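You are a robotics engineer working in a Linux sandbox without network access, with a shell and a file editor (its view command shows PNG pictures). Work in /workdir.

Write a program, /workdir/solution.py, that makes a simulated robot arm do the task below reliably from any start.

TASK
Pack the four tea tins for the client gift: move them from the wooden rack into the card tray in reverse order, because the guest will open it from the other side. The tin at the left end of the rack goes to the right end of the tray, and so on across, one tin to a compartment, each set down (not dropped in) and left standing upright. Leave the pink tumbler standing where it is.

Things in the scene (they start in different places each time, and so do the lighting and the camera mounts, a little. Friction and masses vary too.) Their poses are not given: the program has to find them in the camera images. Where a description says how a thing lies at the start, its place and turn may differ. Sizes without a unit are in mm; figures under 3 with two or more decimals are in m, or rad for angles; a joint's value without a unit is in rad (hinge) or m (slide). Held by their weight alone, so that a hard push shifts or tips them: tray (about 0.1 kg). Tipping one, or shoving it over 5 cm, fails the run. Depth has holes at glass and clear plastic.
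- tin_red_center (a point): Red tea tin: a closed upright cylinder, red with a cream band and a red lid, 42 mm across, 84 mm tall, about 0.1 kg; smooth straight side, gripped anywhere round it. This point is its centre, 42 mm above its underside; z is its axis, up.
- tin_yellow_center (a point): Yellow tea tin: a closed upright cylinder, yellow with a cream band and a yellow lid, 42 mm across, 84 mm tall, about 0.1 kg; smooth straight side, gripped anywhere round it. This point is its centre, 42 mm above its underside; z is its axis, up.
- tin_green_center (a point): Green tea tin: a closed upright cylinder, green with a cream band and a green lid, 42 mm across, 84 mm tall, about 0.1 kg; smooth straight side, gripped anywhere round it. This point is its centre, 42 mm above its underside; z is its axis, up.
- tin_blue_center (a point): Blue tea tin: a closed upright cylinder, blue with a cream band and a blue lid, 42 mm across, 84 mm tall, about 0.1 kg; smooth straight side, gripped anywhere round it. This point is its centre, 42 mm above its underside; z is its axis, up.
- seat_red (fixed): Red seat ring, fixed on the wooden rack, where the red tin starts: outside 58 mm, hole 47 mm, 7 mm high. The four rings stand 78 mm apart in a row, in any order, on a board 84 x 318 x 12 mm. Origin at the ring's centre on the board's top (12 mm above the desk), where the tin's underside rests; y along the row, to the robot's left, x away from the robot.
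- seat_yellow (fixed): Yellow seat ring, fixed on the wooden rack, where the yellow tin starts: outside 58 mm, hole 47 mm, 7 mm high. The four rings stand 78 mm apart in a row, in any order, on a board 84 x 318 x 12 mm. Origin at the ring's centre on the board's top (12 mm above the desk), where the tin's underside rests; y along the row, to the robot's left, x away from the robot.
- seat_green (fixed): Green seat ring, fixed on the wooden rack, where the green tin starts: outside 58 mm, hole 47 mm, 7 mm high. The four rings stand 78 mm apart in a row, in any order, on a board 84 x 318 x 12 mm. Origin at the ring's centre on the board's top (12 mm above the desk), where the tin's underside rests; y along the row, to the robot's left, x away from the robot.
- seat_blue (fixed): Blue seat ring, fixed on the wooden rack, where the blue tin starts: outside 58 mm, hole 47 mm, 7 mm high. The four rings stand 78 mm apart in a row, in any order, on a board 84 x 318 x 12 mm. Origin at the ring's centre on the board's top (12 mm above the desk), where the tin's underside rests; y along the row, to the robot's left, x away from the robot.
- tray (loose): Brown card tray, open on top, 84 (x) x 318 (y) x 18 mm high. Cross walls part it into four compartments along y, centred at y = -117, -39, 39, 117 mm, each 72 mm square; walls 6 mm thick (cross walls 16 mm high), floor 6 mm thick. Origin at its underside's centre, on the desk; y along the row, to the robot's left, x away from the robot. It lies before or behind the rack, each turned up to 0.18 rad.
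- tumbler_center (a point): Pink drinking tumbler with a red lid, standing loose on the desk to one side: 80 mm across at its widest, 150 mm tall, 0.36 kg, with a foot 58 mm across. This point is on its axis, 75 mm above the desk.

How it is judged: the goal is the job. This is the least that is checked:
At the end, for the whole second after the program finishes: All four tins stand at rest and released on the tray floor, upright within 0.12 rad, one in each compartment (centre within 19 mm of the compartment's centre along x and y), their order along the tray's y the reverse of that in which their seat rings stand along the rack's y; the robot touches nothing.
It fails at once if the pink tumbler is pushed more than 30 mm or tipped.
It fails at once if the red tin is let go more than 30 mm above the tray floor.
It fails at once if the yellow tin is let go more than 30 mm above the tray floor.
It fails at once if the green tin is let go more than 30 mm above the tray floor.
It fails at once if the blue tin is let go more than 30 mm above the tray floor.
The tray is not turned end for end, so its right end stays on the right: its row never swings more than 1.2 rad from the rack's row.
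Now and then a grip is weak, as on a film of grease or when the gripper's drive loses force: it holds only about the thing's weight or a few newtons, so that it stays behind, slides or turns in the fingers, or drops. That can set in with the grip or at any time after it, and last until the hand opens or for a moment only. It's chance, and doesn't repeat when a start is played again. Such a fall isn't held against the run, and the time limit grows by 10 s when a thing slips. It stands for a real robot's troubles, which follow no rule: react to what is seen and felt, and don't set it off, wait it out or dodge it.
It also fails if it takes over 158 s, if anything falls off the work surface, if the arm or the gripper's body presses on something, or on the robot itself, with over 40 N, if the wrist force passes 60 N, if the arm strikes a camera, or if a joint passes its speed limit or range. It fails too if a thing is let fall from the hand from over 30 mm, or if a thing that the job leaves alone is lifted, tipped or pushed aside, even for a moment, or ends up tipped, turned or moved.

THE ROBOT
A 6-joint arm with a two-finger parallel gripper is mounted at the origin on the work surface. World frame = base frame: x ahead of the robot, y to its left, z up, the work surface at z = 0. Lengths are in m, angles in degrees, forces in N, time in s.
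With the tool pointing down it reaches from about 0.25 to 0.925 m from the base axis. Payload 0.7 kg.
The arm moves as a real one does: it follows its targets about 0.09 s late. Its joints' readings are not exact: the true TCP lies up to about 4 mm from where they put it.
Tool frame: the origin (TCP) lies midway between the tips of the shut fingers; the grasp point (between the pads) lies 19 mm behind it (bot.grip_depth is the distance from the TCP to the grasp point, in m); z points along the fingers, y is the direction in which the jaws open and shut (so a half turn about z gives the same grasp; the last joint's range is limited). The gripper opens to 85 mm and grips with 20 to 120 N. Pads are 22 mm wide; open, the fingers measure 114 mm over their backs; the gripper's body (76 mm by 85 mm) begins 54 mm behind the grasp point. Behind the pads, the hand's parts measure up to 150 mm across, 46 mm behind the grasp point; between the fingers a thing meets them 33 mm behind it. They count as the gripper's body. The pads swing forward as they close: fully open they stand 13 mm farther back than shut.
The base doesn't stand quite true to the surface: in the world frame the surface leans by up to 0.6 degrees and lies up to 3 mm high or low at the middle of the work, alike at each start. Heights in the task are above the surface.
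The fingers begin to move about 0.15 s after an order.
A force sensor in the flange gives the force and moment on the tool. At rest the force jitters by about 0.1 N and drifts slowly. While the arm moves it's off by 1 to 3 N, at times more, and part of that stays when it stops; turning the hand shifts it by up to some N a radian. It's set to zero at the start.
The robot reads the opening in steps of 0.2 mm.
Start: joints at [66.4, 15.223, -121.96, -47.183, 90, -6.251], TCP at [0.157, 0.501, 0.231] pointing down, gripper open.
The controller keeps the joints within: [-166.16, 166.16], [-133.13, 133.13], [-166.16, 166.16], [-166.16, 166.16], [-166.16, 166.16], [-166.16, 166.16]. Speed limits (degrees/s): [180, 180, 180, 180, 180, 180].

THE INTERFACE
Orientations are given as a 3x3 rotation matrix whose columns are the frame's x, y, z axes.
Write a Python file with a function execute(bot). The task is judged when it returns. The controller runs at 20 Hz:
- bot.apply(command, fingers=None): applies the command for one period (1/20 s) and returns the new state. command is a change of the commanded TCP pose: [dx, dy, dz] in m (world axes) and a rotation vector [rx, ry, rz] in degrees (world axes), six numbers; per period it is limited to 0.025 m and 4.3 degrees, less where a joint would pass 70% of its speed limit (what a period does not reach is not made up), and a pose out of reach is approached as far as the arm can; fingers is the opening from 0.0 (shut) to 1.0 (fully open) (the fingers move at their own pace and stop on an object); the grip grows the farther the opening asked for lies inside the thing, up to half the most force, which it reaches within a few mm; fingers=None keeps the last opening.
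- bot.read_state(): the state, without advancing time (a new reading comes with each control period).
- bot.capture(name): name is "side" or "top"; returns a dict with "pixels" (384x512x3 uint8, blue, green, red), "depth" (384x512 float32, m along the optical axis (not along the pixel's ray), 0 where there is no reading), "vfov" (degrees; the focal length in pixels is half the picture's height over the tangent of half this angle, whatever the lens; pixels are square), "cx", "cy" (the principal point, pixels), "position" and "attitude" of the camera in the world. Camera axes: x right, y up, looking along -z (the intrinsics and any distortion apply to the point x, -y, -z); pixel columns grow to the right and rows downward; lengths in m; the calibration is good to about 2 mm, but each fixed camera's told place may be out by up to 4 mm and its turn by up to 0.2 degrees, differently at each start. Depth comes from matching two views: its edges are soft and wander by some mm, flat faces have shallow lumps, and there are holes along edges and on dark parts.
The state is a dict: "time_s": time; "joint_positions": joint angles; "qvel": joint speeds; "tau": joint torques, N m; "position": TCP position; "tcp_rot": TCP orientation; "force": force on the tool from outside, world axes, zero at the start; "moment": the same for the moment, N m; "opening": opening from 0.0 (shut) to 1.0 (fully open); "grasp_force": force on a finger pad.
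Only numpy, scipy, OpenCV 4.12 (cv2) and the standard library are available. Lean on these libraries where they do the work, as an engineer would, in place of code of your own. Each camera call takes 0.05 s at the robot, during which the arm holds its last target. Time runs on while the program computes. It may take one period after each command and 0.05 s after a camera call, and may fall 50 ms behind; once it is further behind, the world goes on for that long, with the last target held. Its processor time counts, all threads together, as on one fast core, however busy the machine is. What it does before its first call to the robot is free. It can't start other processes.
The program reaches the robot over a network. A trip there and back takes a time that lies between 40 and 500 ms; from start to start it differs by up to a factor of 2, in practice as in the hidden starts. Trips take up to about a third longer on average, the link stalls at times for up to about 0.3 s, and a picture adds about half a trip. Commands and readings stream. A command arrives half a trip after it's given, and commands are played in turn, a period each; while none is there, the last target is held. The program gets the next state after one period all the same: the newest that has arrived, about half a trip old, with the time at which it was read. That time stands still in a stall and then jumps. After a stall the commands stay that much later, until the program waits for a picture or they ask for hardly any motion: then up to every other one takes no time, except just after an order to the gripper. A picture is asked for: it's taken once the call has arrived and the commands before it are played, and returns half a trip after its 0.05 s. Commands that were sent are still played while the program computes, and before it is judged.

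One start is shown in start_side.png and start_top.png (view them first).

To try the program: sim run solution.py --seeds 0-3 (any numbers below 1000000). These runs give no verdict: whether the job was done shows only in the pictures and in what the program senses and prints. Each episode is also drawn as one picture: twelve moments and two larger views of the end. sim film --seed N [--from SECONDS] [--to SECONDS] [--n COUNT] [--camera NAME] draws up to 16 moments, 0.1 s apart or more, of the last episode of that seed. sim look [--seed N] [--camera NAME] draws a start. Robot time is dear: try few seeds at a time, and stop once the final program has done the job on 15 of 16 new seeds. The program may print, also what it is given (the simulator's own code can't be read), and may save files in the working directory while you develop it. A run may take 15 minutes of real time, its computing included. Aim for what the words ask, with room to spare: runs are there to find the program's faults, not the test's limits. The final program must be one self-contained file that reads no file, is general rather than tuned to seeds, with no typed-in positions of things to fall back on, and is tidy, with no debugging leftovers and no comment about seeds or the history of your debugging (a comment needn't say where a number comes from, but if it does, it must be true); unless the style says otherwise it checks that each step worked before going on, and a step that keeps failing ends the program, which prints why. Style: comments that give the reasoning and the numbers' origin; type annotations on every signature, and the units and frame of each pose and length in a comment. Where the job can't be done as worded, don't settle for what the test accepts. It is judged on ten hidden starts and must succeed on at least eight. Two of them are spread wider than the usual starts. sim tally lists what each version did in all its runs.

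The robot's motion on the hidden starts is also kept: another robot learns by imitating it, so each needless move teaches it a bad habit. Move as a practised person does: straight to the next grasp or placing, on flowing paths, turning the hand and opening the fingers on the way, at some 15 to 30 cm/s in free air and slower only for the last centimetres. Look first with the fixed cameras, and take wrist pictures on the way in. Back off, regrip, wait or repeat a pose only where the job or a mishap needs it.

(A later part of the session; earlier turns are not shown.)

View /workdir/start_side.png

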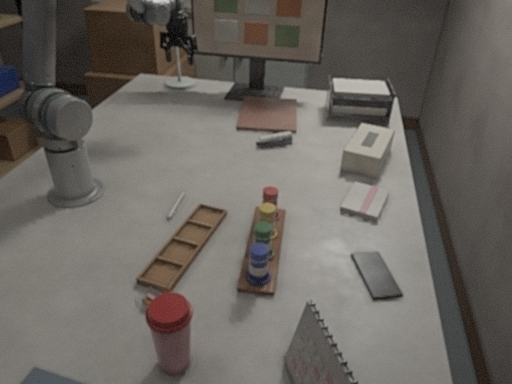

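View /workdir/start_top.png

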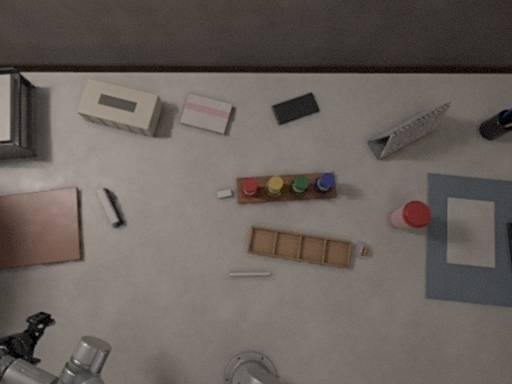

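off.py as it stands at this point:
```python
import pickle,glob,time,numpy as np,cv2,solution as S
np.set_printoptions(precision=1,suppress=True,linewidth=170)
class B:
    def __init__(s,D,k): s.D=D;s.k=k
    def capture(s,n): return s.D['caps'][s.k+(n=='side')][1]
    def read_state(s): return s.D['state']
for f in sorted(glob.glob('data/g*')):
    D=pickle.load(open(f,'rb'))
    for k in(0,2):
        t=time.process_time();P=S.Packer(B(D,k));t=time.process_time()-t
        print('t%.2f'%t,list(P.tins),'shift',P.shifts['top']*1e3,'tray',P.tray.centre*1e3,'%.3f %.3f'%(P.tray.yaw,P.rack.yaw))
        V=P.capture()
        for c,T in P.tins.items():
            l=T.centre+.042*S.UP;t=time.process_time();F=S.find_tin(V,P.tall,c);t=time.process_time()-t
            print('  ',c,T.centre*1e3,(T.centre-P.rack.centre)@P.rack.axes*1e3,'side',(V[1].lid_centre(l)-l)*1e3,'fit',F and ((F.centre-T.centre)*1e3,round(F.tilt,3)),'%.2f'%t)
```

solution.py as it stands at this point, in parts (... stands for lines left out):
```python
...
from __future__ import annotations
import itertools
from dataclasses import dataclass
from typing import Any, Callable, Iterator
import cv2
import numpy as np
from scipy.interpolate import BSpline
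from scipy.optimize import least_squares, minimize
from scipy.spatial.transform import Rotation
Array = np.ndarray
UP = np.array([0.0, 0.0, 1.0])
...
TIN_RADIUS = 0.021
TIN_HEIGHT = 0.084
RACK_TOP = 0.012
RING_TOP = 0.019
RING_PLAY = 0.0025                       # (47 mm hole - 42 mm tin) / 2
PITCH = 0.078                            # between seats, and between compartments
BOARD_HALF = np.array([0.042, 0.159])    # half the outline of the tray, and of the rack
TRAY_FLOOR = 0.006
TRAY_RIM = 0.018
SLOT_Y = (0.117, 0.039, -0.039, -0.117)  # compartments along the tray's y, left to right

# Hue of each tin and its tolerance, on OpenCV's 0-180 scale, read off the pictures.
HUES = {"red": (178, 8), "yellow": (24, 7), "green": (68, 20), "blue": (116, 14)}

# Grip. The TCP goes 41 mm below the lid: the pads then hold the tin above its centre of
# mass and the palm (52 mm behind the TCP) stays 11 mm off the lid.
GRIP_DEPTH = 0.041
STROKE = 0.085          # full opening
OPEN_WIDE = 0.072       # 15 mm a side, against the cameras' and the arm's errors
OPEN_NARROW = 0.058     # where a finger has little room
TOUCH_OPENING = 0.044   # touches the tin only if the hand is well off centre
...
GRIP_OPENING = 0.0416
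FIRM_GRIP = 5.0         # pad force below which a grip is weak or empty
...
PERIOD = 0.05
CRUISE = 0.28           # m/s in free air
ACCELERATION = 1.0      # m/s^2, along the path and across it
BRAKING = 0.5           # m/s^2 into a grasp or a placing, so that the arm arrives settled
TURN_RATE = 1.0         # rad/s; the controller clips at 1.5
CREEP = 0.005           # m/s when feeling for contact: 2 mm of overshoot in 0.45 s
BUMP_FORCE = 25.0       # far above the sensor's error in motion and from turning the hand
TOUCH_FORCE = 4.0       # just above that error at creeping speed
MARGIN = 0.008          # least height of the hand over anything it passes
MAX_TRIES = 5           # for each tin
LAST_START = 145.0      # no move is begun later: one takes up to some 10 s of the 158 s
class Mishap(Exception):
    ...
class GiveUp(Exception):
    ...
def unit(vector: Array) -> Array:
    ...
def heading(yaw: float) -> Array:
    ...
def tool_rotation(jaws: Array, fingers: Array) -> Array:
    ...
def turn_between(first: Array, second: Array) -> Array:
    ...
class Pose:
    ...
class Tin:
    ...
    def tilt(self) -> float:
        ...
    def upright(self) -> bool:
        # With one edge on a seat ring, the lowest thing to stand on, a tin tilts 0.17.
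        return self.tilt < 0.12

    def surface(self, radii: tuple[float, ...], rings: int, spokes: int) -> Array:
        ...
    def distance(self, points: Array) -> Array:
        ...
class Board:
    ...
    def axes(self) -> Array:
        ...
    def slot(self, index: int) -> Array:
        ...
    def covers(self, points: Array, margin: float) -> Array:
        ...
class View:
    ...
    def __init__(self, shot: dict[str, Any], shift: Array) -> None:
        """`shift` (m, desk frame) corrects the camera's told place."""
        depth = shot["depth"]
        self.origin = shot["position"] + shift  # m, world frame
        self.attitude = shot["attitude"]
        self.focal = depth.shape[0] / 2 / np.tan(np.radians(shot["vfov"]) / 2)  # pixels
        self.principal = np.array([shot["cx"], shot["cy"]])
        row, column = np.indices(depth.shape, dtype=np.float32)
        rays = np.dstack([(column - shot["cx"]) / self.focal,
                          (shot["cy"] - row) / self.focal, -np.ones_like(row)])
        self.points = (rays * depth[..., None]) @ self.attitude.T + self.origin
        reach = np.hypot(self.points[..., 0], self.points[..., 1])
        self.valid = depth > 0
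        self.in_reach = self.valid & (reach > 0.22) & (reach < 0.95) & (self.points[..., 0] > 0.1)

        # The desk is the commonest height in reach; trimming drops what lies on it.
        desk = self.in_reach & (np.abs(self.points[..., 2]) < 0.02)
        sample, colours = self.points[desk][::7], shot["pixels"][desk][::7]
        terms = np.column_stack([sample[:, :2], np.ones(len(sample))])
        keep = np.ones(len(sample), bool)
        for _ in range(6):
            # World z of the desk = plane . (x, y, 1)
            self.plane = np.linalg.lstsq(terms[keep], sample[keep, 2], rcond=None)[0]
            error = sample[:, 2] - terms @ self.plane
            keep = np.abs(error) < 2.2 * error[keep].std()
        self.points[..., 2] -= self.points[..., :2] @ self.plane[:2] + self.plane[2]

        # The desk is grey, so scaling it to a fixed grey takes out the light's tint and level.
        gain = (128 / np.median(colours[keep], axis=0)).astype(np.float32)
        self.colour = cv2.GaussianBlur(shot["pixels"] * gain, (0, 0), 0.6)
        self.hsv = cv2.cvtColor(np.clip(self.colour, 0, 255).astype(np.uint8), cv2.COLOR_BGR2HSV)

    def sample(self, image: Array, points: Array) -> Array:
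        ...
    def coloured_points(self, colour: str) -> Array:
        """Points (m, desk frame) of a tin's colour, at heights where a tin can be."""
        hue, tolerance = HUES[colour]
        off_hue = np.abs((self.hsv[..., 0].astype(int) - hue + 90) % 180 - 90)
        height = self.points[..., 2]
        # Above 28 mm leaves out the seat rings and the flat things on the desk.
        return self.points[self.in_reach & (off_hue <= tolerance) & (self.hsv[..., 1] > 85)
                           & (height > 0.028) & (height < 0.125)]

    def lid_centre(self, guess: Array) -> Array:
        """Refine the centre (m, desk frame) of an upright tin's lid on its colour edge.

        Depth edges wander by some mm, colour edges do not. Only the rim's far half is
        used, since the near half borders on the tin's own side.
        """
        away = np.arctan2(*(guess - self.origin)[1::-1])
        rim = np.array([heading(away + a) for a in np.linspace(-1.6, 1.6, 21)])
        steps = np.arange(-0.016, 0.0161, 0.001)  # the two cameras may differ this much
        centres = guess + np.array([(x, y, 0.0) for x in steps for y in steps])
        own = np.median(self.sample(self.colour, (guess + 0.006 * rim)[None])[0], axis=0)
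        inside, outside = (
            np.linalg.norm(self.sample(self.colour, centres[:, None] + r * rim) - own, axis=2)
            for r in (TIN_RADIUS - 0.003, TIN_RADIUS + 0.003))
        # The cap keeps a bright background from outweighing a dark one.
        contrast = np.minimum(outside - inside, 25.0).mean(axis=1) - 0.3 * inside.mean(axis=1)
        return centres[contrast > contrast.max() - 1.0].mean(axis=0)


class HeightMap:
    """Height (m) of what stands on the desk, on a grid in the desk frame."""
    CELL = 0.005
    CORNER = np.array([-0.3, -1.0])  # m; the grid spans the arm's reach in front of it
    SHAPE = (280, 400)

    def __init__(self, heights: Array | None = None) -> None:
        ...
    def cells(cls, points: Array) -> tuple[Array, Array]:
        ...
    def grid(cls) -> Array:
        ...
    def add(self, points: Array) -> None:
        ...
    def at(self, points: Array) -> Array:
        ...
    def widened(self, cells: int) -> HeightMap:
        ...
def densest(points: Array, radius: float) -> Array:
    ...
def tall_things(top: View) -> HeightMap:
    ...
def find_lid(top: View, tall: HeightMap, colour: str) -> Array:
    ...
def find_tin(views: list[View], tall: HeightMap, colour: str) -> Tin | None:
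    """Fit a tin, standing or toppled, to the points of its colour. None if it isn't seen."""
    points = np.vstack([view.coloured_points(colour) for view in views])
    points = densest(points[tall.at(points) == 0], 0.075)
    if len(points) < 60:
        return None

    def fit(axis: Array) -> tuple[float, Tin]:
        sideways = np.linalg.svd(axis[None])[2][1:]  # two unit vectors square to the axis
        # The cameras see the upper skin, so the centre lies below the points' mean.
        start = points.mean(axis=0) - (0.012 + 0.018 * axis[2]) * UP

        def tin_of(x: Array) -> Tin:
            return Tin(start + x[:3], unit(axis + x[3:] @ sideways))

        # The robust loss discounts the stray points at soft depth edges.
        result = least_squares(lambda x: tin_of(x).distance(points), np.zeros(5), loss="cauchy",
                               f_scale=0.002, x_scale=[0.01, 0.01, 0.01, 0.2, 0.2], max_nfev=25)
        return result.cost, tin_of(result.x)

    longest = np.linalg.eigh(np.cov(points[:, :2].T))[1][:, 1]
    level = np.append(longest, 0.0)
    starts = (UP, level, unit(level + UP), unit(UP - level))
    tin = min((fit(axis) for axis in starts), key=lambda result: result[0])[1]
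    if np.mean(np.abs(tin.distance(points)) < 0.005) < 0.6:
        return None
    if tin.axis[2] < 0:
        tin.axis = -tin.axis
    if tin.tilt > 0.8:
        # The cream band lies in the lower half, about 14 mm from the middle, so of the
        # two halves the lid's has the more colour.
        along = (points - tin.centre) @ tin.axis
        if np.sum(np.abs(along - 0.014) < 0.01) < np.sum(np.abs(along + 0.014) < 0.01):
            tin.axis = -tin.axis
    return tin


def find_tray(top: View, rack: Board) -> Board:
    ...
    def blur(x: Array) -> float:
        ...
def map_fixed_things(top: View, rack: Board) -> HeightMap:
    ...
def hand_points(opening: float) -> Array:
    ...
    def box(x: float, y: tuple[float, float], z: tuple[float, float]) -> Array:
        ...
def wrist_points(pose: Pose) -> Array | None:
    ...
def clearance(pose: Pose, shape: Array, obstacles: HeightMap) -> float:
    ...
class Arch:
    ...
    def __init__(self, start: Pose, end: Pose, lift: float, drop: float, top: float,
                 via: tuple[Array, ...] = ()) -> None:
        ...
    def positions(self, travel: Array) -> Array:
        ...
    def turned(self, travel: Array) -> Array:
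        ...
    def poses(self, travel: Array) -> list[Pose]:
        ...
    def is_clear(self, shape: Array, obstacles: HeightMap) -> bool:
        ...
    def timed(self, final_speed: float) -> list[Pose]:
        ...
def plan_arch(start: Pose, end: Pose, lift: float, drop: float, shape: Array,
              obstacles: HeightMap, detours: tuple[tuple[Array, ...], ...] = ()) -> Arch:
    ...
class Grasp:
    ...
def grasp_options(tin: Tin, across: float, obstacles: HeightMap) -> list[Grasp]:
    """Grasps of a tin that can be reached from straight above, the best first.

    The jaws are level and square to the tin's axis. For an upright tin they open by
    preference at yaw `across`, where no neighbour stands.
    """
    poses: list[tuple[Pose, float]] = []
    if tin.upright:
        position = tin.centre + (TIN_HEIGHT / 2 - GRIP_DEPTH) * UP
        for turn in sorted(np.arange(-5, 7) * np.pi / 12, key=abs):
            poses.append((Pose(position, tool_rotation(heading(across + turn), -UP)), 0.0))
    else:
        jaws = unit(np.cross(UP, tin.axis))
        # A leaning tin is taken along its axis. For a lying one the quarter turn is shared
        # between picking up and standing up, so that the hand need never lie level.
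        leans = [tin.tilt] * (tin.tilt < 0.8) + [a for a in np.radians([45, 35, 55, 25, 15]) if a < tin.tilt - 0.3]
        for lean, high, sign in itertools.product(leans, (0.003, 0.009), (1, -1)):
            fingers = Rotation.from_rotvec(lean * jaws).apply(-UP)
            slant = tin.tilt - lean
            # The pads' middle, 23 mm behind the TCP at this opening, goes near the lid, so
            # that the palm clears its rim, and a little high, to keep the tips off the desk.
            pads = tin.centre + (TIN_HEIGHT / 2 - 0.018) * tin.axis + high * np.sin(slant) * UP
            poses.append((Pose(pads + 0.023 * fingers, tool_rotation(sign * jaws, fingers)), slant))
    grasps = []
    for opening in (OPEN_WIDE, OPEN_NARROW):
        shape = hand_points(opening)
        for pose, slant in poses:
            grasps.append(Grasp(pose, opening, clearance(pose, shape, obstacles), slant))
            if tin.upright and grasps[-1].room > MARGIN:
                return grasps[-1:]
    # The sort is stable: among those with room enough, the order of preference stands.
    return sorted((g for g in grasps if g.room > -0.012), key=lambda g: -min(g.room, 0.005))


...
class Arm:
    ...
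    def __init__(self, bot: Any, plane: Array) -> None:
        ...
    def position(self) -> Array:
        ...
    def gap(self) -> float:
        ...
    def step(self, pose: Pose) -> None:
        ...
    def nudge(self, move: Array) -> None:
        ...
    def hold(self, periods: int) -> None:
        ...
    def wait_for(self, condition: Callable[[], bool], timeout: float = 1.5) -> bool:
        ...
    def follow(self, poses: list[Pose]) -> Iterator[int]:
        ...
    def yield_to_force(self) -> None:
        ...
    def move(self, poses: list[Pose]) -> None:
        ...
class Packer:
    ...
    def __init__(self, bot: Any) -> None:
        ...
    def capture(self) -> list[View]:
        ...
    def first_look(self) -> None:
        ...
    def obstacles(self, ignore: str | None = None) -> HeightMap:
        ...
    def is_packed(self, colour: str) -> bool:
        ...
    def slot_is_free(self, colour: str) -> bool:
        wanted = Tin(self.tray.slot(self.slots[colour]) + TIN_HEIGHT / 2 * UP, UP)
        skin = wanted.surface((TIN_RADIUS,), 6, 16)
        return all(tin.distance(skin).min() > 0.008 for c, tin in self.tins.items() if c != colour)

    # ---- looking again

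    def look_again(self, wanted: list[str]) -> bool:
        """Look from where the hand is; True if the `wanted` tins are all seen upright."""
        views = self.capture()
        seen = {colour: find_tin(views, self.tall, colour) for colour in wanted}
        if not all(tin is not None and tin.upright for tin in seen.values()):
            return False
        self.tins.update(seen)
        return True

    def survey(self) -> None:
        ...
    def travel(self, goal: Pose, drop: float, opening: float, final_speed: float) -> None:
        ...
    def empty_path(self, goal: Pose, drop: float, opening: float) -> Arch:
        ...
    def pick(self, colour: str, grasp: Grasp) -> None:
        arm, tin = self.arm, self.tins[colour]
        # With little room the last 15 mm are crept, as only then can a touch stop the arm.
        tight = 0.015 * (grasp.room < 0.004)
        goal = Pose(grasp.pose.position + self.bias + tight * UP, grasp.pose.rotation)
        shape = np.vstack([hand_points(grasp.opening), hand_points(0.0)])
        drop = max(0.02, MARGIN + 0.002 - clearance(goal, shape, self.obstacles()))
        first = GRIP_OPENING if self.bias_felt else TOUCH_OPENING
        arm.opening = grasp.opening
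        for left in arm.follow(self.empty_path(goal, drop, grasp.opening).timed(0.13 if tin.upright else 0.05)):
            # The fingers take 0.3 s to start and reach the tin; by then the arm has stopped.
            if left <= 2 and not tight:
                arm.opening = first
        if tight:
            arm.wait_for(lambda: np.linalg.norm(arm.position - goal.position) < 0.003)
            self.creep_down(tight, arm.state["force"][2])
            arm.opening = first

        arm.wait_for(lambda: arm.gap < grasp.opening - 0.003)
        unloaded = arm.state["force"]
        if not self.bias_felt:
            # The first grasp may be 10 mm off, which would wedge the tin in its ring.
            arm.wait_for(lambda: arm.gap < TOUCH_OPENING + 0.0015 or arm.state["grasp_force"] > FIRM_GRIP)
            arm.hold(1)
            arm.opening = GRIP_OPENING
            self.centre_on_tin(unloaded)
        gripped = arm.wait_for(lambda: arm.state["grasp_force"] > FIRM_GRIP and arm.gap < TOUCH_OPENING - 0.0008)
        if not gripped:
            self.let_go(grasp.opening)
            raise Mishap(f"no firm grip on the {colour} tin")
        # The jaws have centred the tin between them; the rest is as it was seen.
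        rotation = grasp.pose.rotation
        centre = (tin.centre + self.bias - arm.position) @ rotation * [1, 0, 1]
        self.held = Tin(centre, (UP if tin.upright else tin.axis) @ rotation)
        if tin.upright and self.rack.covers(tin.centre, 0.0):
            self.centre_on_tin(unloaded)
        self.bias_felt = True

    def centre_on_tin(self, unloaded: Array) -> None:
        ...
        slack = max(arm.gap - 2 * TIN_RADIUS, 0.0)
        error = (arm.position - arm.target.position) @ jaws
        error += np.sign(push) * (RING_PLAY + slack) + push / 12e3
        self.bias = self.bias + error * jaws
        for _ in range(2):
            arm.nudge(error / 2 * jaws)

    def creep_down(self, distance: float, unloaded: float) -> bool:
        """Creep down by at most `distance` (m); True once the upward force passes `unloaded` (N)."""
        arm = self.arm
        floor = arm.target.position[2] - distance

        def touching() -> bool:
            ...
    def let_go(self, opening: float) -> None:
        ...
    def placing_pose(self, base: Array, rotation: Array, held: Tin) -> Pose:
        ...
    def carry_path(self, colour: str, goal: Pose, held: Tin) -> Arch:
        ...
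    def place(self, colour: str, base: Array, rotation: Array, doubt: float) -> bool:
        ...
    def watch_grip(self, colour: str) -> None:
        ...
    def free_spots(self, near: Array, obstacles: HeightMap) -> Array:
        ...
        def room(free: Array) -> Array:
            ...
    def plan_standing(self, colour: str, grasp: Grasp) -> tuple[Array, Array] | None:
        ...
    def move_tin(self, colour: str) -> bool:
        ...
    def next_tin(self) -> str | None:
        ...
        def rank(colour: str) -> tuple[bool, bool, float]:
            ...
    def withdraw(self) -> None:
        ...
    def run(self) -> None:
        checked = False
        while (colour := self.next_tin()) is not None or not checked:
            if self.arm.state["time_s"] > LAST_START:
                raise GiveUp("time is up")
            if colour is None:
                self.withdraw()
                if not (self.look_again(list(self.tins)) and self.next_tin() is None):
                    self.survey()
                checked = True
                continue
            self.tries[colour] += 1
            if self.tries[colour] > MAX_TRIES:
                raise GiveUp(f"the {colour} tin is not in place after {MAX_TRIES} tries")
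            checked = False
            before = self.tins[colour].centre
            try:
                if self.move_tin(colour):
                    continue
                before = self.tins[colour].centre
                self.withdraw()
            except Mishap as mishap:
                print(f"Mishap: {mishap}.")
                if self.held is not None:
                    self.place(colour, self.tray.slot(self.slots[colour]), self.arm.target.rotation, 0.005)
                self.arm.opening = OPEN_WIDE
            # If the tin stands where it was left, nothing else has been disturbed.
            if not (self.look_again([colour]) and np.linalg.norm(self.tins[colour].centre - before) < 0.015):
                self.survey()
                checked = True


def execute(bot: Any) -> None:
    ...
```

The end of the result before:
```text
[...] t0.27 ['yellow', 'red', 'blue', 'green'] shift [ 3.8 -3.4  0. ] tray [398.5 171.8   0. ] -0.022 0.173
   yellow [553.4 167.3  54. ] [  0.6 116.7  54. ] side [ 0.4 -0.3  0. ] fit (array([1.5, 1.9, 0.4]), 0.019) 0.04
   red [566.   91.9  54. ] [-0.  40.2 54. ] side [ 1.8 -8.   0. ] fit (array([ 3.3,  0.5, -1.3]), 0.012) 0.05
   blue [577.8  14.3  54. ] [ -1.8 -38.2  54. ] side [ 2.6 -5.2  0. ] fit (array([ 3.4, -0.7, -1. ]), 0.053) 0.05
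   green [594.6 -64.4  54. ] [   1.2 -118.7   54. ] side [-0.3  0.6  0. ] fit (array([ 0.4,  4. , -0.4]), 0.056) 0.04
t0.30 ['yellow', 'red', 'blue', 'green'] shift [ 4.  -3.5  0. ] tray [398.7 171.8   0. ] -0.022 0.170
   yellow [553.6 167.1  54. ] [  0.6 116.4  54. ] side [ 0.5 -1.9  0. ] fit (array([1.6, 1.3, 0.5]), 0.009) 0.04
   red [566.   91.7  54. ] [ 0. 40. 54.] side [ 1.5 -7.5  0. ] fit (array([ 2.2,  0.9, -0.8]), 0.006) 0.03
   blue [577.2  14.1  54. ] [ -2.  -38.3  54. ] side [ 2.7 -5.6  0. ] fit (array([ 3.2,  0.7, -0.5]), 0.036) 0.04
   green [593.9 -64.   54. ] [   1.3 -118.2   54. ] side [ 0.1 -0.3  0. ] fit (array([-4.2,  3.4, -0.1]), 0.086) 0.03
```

```bash
cd /workdir; cat > off2.py <<'E'
import pickle,glob,time,numpy as np,cv2,solution as S
class B:
    def __init__(s,D,k): s.D=D;s.k=k
    def capture(s,n): return s.D['caps'][s.k+(n=='side')][1]
    def read_state(s): return s.D['state']
uu=np.dstack(np.meshgrid(np.arange(512.),np.arange(384.))).astype('f4')
rows=[];pl=[]
for f in sorted(glob.glob('data/g*')):
    D=pickle.load(open(f,'rb'));P=S.Packer(B(D,0));V=P.capture();row=[];pr=[]
    for v in V:
      for c,T in P.tins.items():
        l=T.centre+.042*S.UP;l=v.lid_centre(l)
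        px=v.sample(uu,(l+.021*np.array([S.heading(a) for a in np.arange(24)*np.pi/12]))[None])[0]
        o=np.rint(px.mean(0)).astype(int)-15
        im=cv2.resize(np.clip(v.colour[o[1]:o[1]+30,o[0]:o[0]+30]*1.3,0,255).astype('u1'),None,fx=6,fy=6,interpolation=cv2.INTER_CUBIC)
        for p in px: cv2.circle(im,tuple(np.rint((p-o+.5)*6-.5).astype(int)),1,(255,255,255),-1)
        row.append(im)
    for ax in(0,1):
      for c,T in P.tins.items():
        im=np.zeros((240,180,3),'u1');cv2.rectangle(im,(90-42,120-84),(90+42,120+84),(90,90,90))
        for v,col in zip(V,((0,255,255),(255,128,0))):
            q=(v.coloured_points(c)-T.centre)*2000
            for p in q[np.abs(q[:,:2]).max(1)<90]: cv2.circle(im,(int(90+p[ax]),int(120-p[2])),1,col,-1)
        pr.append(im)
    rows.append(np.hstack(row));pl.append(np.hstack(pr))
cv2.imwrite('v1.png',np.vstack(rows+pl))
E
python3 off2.py
```

View /workdir/v1.png

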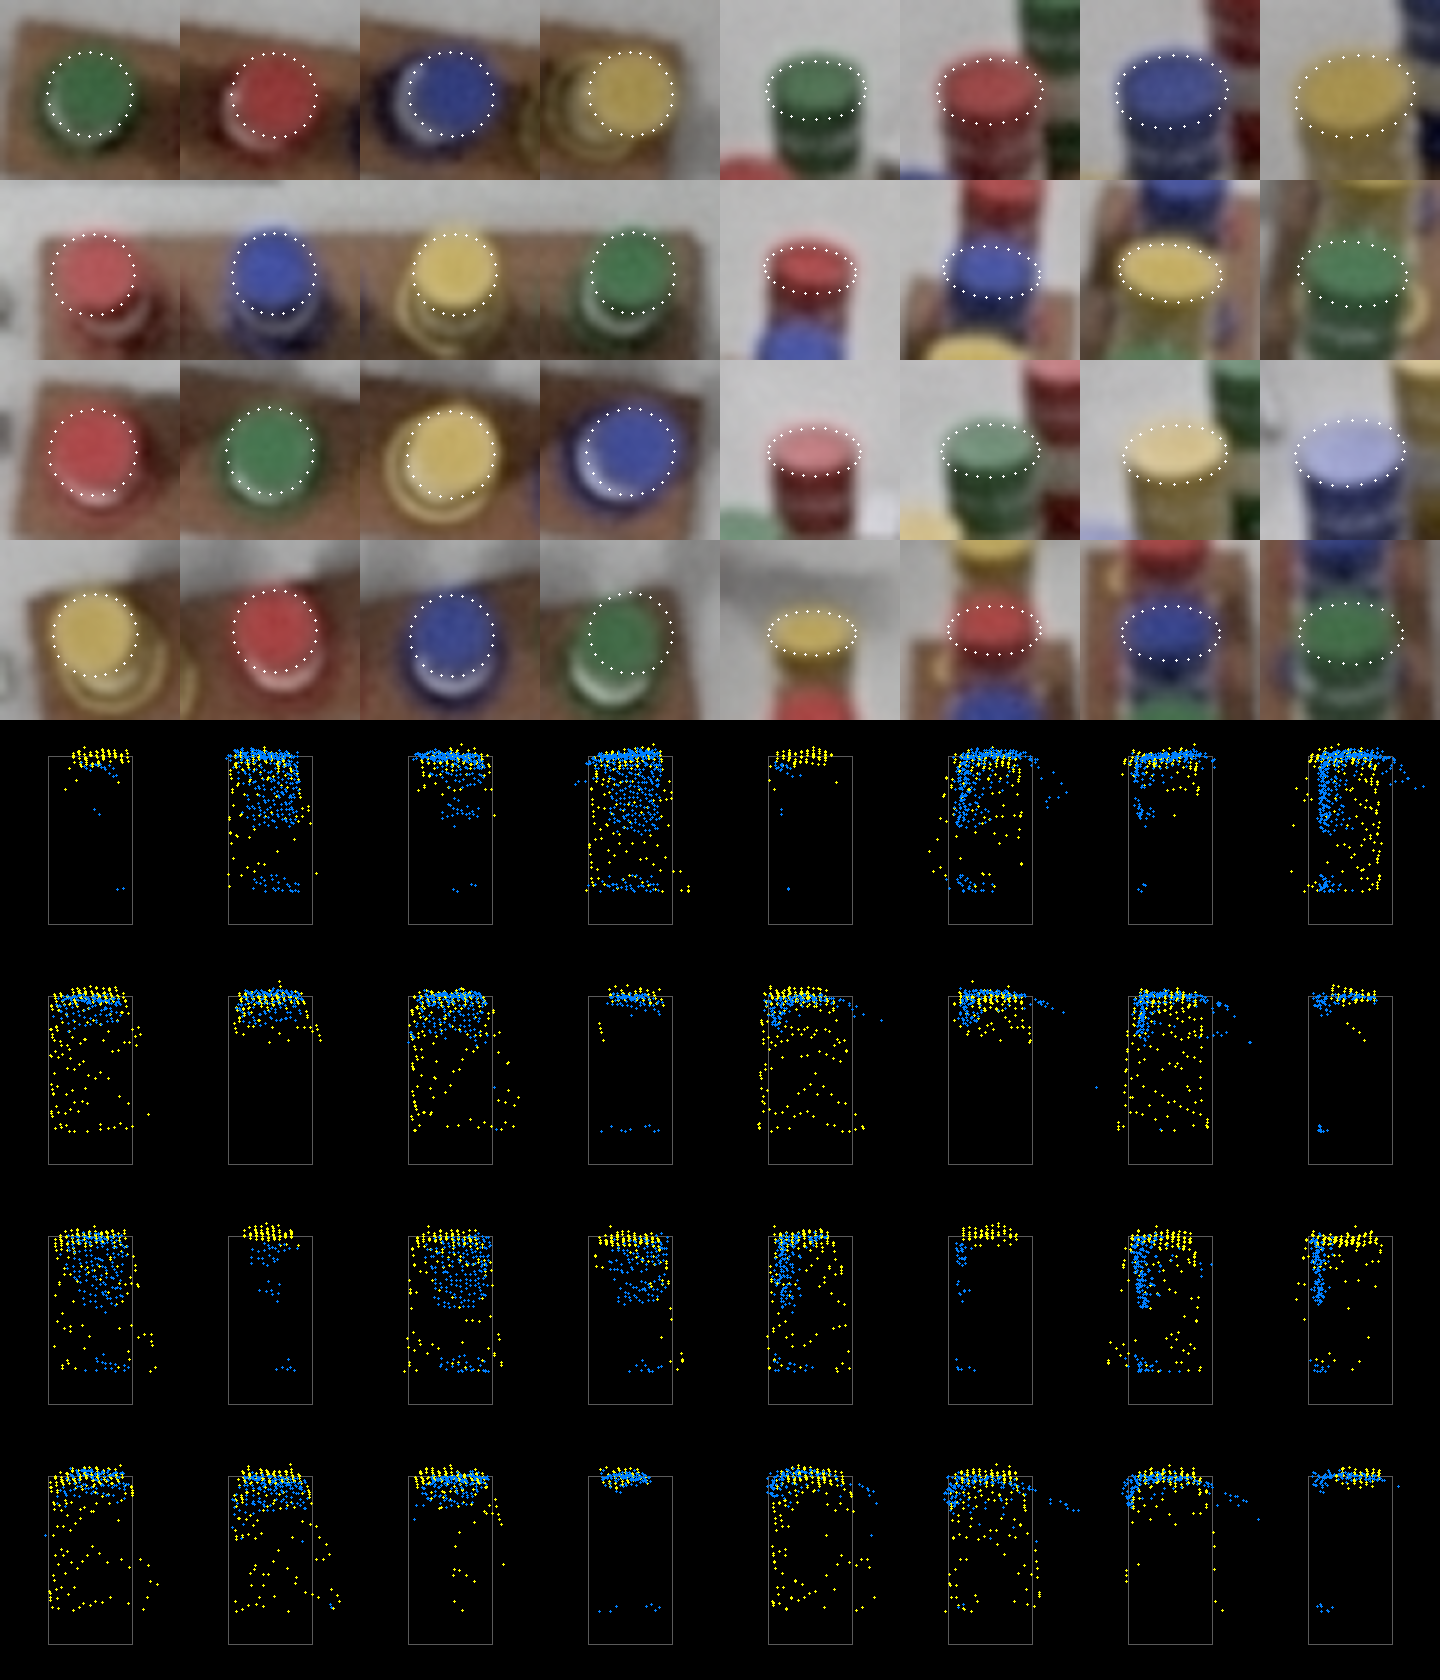

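```bash
cd /workdir; cat > ed.py <<'E'
def sub(a,b,f='/workdir/solution.py'):
    s=open(f).read(); assert s.count(a)==1,(s.count(a),a); open(f,'w').write(s.replace(a,b))
def between(a,b,new,f='/workdir/solution.py'):
    s=open(f).read(); i=s.index(a); j=s.index(b,i); open(f,'w').write(s[:i]+new+s[j:])
E
python3 - <<'E'
from ed import *
between('# Hue of each tin','# Grip.','''# Each tin's hue, its tolerance (OpenCV's 0-180 scale) and least saturation (0-255), read
# off the pictures. Red and yellow need more saturation, to part them from wood and card.
HUES = {"red": (178, 8, 85), "yellow": (24, 7, 85), "green": (68, 22, 45), "blue": (116, 14, 60)}

''')
sub('hue, tolerance = HUES[colour]','hue, tolerance, saturation = HUES[colour]')
sub('(self.hsv[..., 1] > 85)','(self.hsv[..., 1] > saturation)')
between('        Depth edges wander','class HeightMap','''        Depth edges wander by some mm, colour edges do not: the lid is the disc that is
        most like the lid's colour just inside its rim and least so just outside.
        """
        rim = np.array([heading(a) for a in np.arange(32) * np.pi / 16])
        steps = np.arange(-0.016, 0.0161, 0.001)  # the two cameras may differ this much
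        centres = guess + np.array([(x, y, 0.0) for x in steps for y in steps])
        own = np.median(self.sample(self.colour, (guess + 0.005 * rim)[None])[0], axis=0)
        # The cap keeps a background of high contrast from outweighing one of low contrast.
        inside, outside = (
            np.linalg.norm(self.sample(self.colour, centres[:, None] + r * rim) - own, axis=2).clip(0, 45)
            for r in (TIN_RADIUS - 0.005, TIN_RADIUS + 0.003))
        contrast = (outside - inside).mean(axis=1)
        return centres[contrast > 0.9 * contrast.max()].mean(axis=0)


''')
sub('''        self.in_reach =''','''        # At a depth edge the readings are a blend of near and far.
        step = cv2.morphologyEx(cv2.medianBlur(depth, 3), cv2.MORPH_GRADIENT, np.ones((3, 3), np.uint8))
        self.smooth = step < 0.02
        self.in_reach =''')
between('''    def fit(axis: Array)''','''    if tin.axis[2] < 0:''','''    def fit(start: Tin, skin: Array) -> tuple[float, Tin]:
        sideways = np.linalg.svd(start.axis[None])[2][1:]  # two unit vectors square to the axis

        def tin_of(x: Array) -> Tin:
            return Tin(start.centre + x[:3], unit(start.axis + x[3:] @ sideways))

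        # The robust loss discounts the stray points at soft depth edges.
        result = least_squares(lambda x: tin_of(x).distance(skin), np.zeros(5), loss="cauchy",
                               f_scale=0.003, x_scale=[0.01, 0.01, 0.01, 0.2, 0.2], max_nfev=25)
        return result.cost, tin_of(result.x)

    level = np.append(np.linalg.eigh(np.cov(points[:, :2].T))[1][:, 1], 0.0)
    # The cameras see the upper skin, so the centre lies below the points' mean.
    starts = [Tin(points.mean(axis=0) - (0.012 + 0.018 * axis[2]) * UP, axis)
              for axis in (UP, level, unit(level + UP), unit(UP - level))]
    tin = min((fit(start, points) for start in starts), key=lambda result: result[0])[1]
    if np.mean(np.abs(tin.distance(points)) < 0.005) < 0.6:
        return None
    # Fit again with the cream band and without the blended edges, for a truer tilt.
    near = np.vstack([view.points[view.in_reach & view.smooth] for view in views])
    near = near[near[:, 2] > 0.024]
    near = near[tin.distance(near) < 0.008]
    if len(near) > 60:
        tin = fit(tin, near)[1]
''')
E
OMP_NUM_THREADS=1 OPENBLAS_NUM_THREADS=1 python3 off.py; python3 off2.py
```

View /workdir/v1.png

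```text
t0.40 ['green', 'red', 'blue', 'yellow'] shift [1.4 0.7 0. ] tray [657.8 -76.9   0. ] -0.166 -0.156
   green [489.1 -43.7  54. ] [ -0.4 115.1  54. ] side [-0.9  0.1  0. ] fit (array([-0.9,  3.3,  0.2]), 0.053) 0.09
   red [ 478.5 -119.5   54. ] [ 1.  38.6 54. ] side [-0.2  1.4  0. ] fit (array([-3.6,  2.1, -0.2]), 0.021) 0.10
   blue [ 464.8 -195.7   54. ] [ -0.8 -38.8  54. ] side [ 2.8 -0.3  0. ] fit (array([-0.2,  1.3, -0.1]), 0.036) 0.11
   yellow [ 453.9 -271.    54. ] [   0.2 -114.9   54. ] side [ 0.  -0.3  0. ] fit (array([-1.9,  0.7,  0.1]), 0.011) 0.09
t0.28 ['green', 'red', 'blue', 'yellow'] shift [1.6 0.7 0. ] tray [658.  -76.8   0. ] -0.166 -0.158
   green [489.6 -43.7  54. ] [ -0.2 115.1  54. ] side [-1.4  0.1  0. ] fit (array([-1.7,  2.7, -0.2]), 0.013) 0.04
   red [ 478.5 -119.5   54. ] [ 0.7 38.5 54. ] side [-0.1  1.3  0. ] fit (array([-1.9,  2.8,  0.1]), 0.01) 0.05
   blue [ 465.  -195.4   54. ] [ -0.7 -38.6  54. ] side [ 2.1 -0.7  0. ] fit (array([-0.5,  0.3, -0.4]), 0.018) 0.05
   yellow [ 453.9 -271.1   54. ] [   0.2 -115.1   54. ] side [ 0.1 -0.4  0. ] fit (array([-1.3,  0.6, -0.1]), 0.031) 0.10
t0.50 ['red', 'blue', 'yellow', 'green'] shift [1.  1.5 0. ] tray [470.2 -27.3   0. ] -0.122 0.026
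   red [650.5 148.   54. ] [ -0.4 118.6  54. ] side [ 0.1 -6.1  0. ] fit (array([-1. , -2.2, -0.9]), 0.058) 0.05
   blue [653.4  67.3  54. ] [ 0.3 37.9 54. ] side [0.2 1.  0. ] fit (array([-0.1,  1.6, -0. ]), 0.025) 0.04
   yellow [655.5  -9.5  54. ] [  0.5 -39.   54. ] side [ 0.2 -0.6  0. ] fit (array([ 0.8, -0.1, -0.1]), 0.016) 0.04
   green [656.6 -88.   54. ] [  -0.4 -117.5   54. ] side [-0.2  0.6  0. ] fit (array([ 0.5, -0. , -0.6]), 0.016) 0.04
t0.39 ['red', 'blue', 'yellow', 'green'] shift [1.1 1.7 0. ] tray [470.4 -26.9   0. ] -0.122 0.028
   red [650.3 148.2  54. ] [ -0.4 118.7  54. ] side [ 0.1 -6.1  0. ] fit (array([-0.6, -0.3, -0.9]), 0.104) 0.08
   blue [653.3  67.5  54. ] [ 0.3 37.9 54. ] side [0.1 1.1 0. ] fit (array([-1. , -2.1, -0.3]), 0.057) 0.09
   yellow [655.8  -9.4  54. ] [  0.6 -39.   54. ] side [-0.1 -0.9  0. ] fit (array([ 2.6, -0.6, -0.7]), 0.046) 0.07
   green [656.9 -87.9  54. ] [  -0.5 -117.5   54. ] side [-0.9  0.6  0. ] fit (array([ 0.3,  0.3, -1.1]), 0.017) 0.04
t0.27 ['red', 'green', 'yellow', 'blue'] shift [-1.8 -2.1  0. ] tray [647.1  68.    0. ] 0.081 -0.186
   red [483.3  67.3  54. ] [  0.1 117.9  54. ] side [-0.4 -0.2  0. ] fit (array([-0.8, -0.7, -0.5]), 0.032) 0.04
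   green [468.5 -11.7  54. ] [ 0.3 37.6 54. ] side [-0.6  0.3  0. ] fit (array([-0.3,  0.9,  0.3]), 0.036) 0.10
   yellow [453.3 -86.5  54. ] [ -0.9 -38.7  54. ] side [0.2 0.1 0. ] fit (array([ 2.6, -0.2, -0.3]), 0.026) 0.09
   blue [ 440.2 -163.5   54. ] [   0.5 -116.8   54. ] side [-0.3  1.2  0. ] fit (array([ 3.4,  0.5, -0.3]), 0.022) 0.11
t0.38 ['red', 'green', 'yellow', 'blue'] shift [-2.  -2.1  0. ] tray [646.9  68.1   0. ] 0.082 -0.187
   red [483.2  67.2  54. ] [  0.1 117.8  54. ] side [-0.3  0.1  0. ] fit (array([-0.5,  0.1, -1. ]), 0.05) 0.04
   green [468.4 -11.6  54. ] [ 0.3 37.6 54. ] side [-0.2  0.1  0. ] fit (array([ 0.4,  1. , -0.5]), 0.014) 0.04
   yellow [453.  -86.4  54. ] [ -0.9 -38.7  54. ] side [0.6 0.2 0. ] fit (array([ 2.6, -0.7, -0.3]), 0.002) 0.04
   blue [ 439.9 -163.4   54. ] [   0.5 -116.8   54. ] side [0.2 1.3 0. ] fit (array([ 2.5,  0. , -0.9]), 0.027) 0.05
t0.50 ['yellow', 'red', 'blue', 'green'] shift [ 3.7 -2.7  0. ] tray [398.4 172.5   0. ] -0.022 0.164
   yellow [554.  169.2  54. ] [  0.  116.5  54. ] side [-0.9  1.1  0. ] fit (array([ 1.8, -1.2,  0.4]), 0.075) 0.09
   red [566.7  92.8  54. ] [ 0.2 39.  54. ] side [-0.5 -0.5  0. ] fit (array([ 0.4,  0.7, -0.9]), 0.052) 0.05
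   blue [578.9  15.5  54. ] [ -0.5 -39.2  54. ] side [ 0.5 -1.8  0. ] fit (array([ 0.9, -3. , -0.8]), 0.058) 0.05
   green [592.1 -60.5  54. ] [   0.2 -116.3   54. ] side [0.9 0.4 0. ] fit (array([ 1. ,  0.3, -0.3]), 0.042) 0.05
t0.27 ['yellow', 'red', 'blue', 'green'] shift [ 3.6 -2.9  0. ] tray [398.3 172.3   0. ] -0.022 0.162
   yellow [554.2 169.1  54. ] [  0.  116.6  54. ] side [-1.  1.  0.] fit (array([1.1, 0.8, 0.8]), 0.105) 0.07
   red [566.9  92.8  54. ] [ 0.3 39.2 54. ] side [-0.7 -1.   0. ] fit (array([-2.8, -0.6, -0.5]), 0.059) 0.09
   blue [578.6  15.   54. ] [ -0.7 -39.4  54. ] side [ 0.7 -1.3  0. ] fit (array([-0.4, -0.6, -0.5]), 0.043) 0.08
   green [592.  -60.7  54. ] [   0.4 -116.3   54. ] side [0.7 0.7 0. ] fit (array([ 0.9,  0.7, -0.2]), 0.039) 0.09
```

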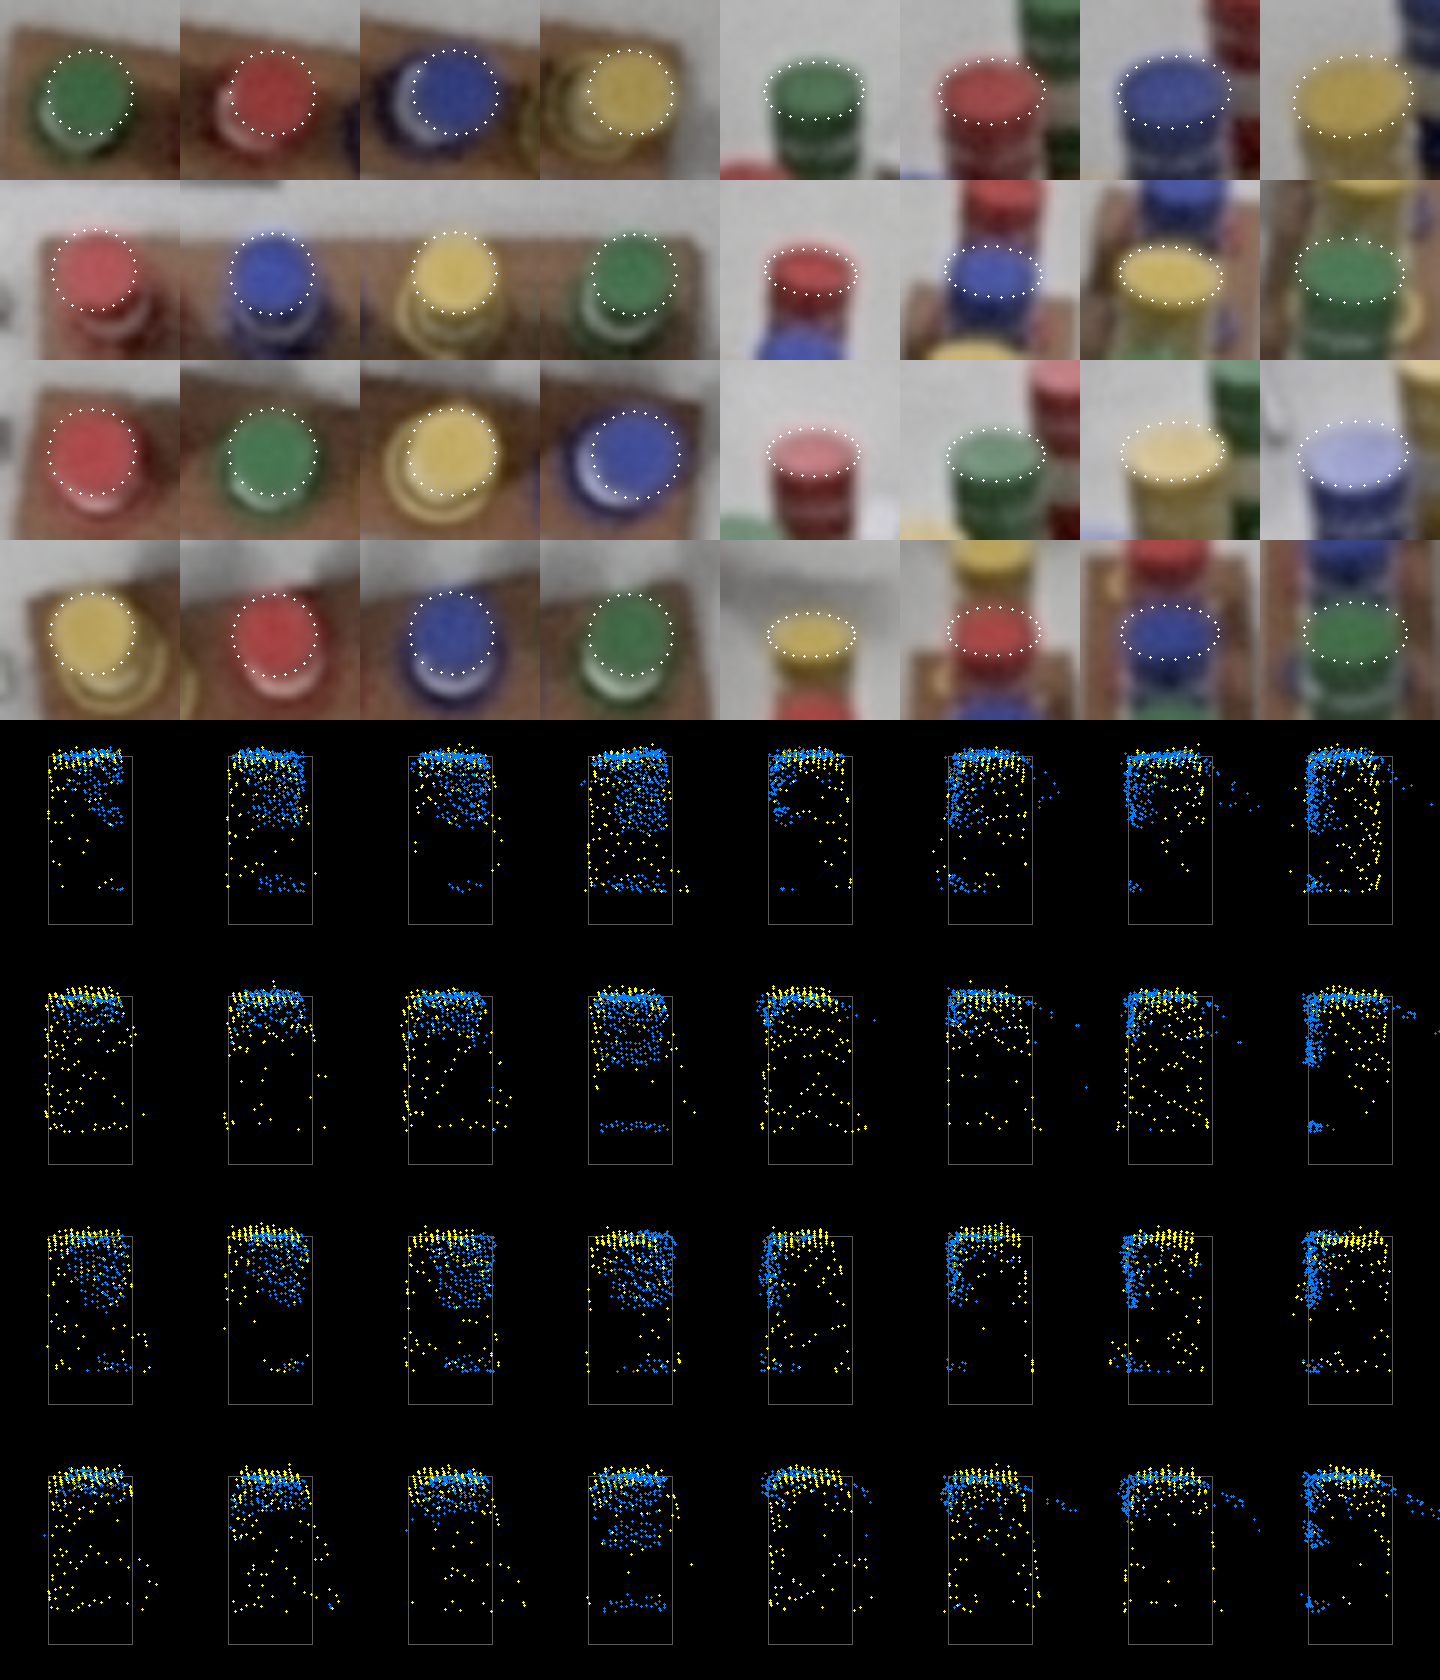

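```bash
cd /workdir; python3 - <<'E'
from ed import *
sub('''        # With one edge on a seat ring, the lowest thing to stand on, a tin tilts 0.17.
        return self.tilt < 0.12''','''        # A seen tilt errs by up to 0.1; with an edge on a wall of the tray it is over 0.24.
        return self.tilt < 0.18''')
sub('''    if tin.tilt > 0.8:
''','''    if tin.upright:
        return Tin(tin.centre + TIN_HEIGHT / 2 * (tin.axis - UP), UP)  # the lid is seen best
    if tin.tilt > 0.8:
''')
E
cat > devlib.py <<'E'
import numpy as np, pickle, time, types, sys, traceback
np.set_printoptions(precision=1,suppress=True,linewidth=170)
def load():
    m=types.ModuleType('sol');sys.modules['sol']=m
    exec(compile(open('/workdir/solution.py').read(),'solution.py','exec'),m.__dict__);return m
class Log:
    def __init__(s,bot,S):
        s.bot=bot;s.grip_depth=bot.grip_depth;s.id=time.time_ns()%10**11;s.F=open(f'/workdir/data/r{s.id}.txt','w');s.cmd=bot.read_state()['position'].copy();s.n=0;s.hook=None
        print('log',s.id)
        for name in('pick','place','centre_on_tin','survey','look_again','creep_down','withdraw'):
            def wrap(fn,name=name):
                def w(self,*a):
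                    s.F.write(f'# {name}\n');t0=self.arm.state['time_s'];z0=self.arm.target.position[2];f0=self.arm.state['force']
                    r=fn(self,*a);t=self.arm.state['time_s']
                    if name=='centre_on_tin': print('   centre push',f0-a[0],'bias',self.bias*1e3,'grip %.1f'%self.arm.state['grasp_force'])
                    elif name=='creep_down': print('   creep',r,'touch at %.1f mm, cmd %.1f'%((self.arm.position[2]-z0)*1e3,(self.arm.target.position[2]-z0)*1e3),'grip %.1f'%self.arm.state['grasp_force'])
                    else: print('%.1f-%.1f'%(t0,t),name,a[0] if a else '',r)
                    if name in('survey','look_again'):
                        for c,T in self.tins.items(): print('     ',c,'off slot',(T.centre-.042*S.UP-self.tray.slot(self.slots[c]))@self.tray.axes*1e3,'axis',T.axis*100)
                    return r
                return w
            setattr(S.Packer,name,wrap(getattr(S.Packer,name)))
    def read_state(s): return s.bot.read_state()
    def capture(s,n):
        c=s.bot.capture(n);pickle.dump(c,open(f'/workdir/data/c{s.id}_{s.n:02d}{n}.pkl','wb'));s.n+=1;s.F.write('# capture\n');return c
    def apply(s,c,f=None):
        if s.hook: f=s.hook(f)
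        r=s.bot.apply(c,f);s.cmd=s.cmd+c[:3]
        s.F.write('%.2f  %.1f %.1f %.1f  %.1f %.1f %.1f  %.1f %.1f %.1f  %.1f %.1f %.1f  %.0f %.0f %.0f %.0f %.0f %.0f\n'%(r['time_s'],*s.cmd*1e3,*r['position']*1e3,*r['force'],f*85,r['opening']*85,r['grasp_force'],*r['joint_positions']));s.F.flush()
        return r
E
cat > dev.py <<'E'
exec(open('/workdir/devlib.py').read())
S=load()
def execute(bot):
    S.execute(Log(bot,S))
E
sim run dev.py --seeds 0-1
```

```text
seed 0: stopped at 1.21 s: the program stopped with an error, or used up its computing time (1.21 s, 0.32 s of it while the program computed)
  peaks (forces smoothed over 0.04 s; joint_speed as a share of its limit): {'wrist_N': 0.02, 'joint_speed': 0.0}
  printed:
    Traceback (most recent call last):
      File "/workdir/dev.py", line 4, in execute
        S.execute(Log(bot,S))
        ~~~~~~~~~^^^^^^^^^^^^
      File "solution.py", line 977, in execute
        Packer(bot).run()
        ~~~~~~~~~~~~~~~^^
      File "solution.py", line 960, in run
        if self.move_tin(colour):
           ~~~~~~~~~~~~~^^^^^^^^
      File "solution.py", line 916, in move_tin
        self.pick(colour, grasp)
        ~~~~~~~~~^^^^^^^^^^^^^^^
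      File "<string>", line 14, in w
      File "solution.py", line 755, in pick
        for left in arm.follow(self.empty_path(goal, drop, grasp.opening).timed(0.13 if tin.upright else 0.05)):
                               ~~~~~~~~~~~~~~~^^^^^^^^^^^^^^^^^^^^^^^^^^^
      File "solution.py", line 744, in empty_path
        return plan_arch(start, goal, lift, drop, shape, obstacles)
      File "solution.py", line 520, in plan_arch
        arch = Arch(start, end, lift + 0.7 * raised, drop + 0.7 * raised * (drop > 0), low + raised, via)
      File "solution.py", line 459, in __init__
        corners = [leave] * (lift > 0) + list(via) + [arrive] * (drop > 0)
                  ~~~~~~~~^~~~~~~~~~~~
    TypeError: can't multiply sequence by non-int of type 'numpy.bool'
    log 34354454801
seed 1: stopped at 1.22 s: the program stopped with an error, or used up its computing time (1.22 s, 0.17 s of it while the program computed)
  peaks (forces smoothed over 0.04 s; joint_speed as a share of its limit): {'wrist_N': 0.02, 'joint_speed': 0.0}
  printed:
    Traceback (most recent call last):
      File "/workdir/dev.py", line 4, in execute
        S.execute(Log(bot,S))
        ~~~~~~~~~^^^^^^^^^^^^
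      File "solution.py", line 977, in execute
        Packer(bot).run()
        ~~~~~~~~~~~~~~~^^
      File "solution.py", line 960, in run
        if self.move_tin(colour):
           ~~~~~~~~~~~~~^^^^^^^^
      File "solution.py", line 916, in move_tin
        self.pick(colour, grasp)
        ~~~~~~~~~^^^^^^^^^^^^^^^
      File "<string>", line 14, in w
      File "solution.py", line 755, in pick
        for left in arm.follow(self.empty_path(goal, drop, grasp.opening).timed(0.13 if tin.upright else 0.05)):
                               ~~~~~~~~~~~~~~~^^^^^^^^^^^^^^^^^^^^^^^^^^^
      File "solution.py", line 744, in empty_path
        return plan_arch(start, goal, lift, drop, shape, obstacles)
      File "solution.py", line 520, in plan_arch
        arch = Arch(start, end, lift + 0.7 * raised, drop + 0.7 * raised * (drop > 0), low + raised, via)
      File "solution.py", line 459, in __init__
        corners = [leave] * (lift > 0) + list(via) + [arrive] * (drop > 0)
                  ~~~~~~~~^~~~~~~~~~~~
    TypeError: can't multiply sequence by non-int of type 'numpy.bool'
    log 34633989841
2 run
```

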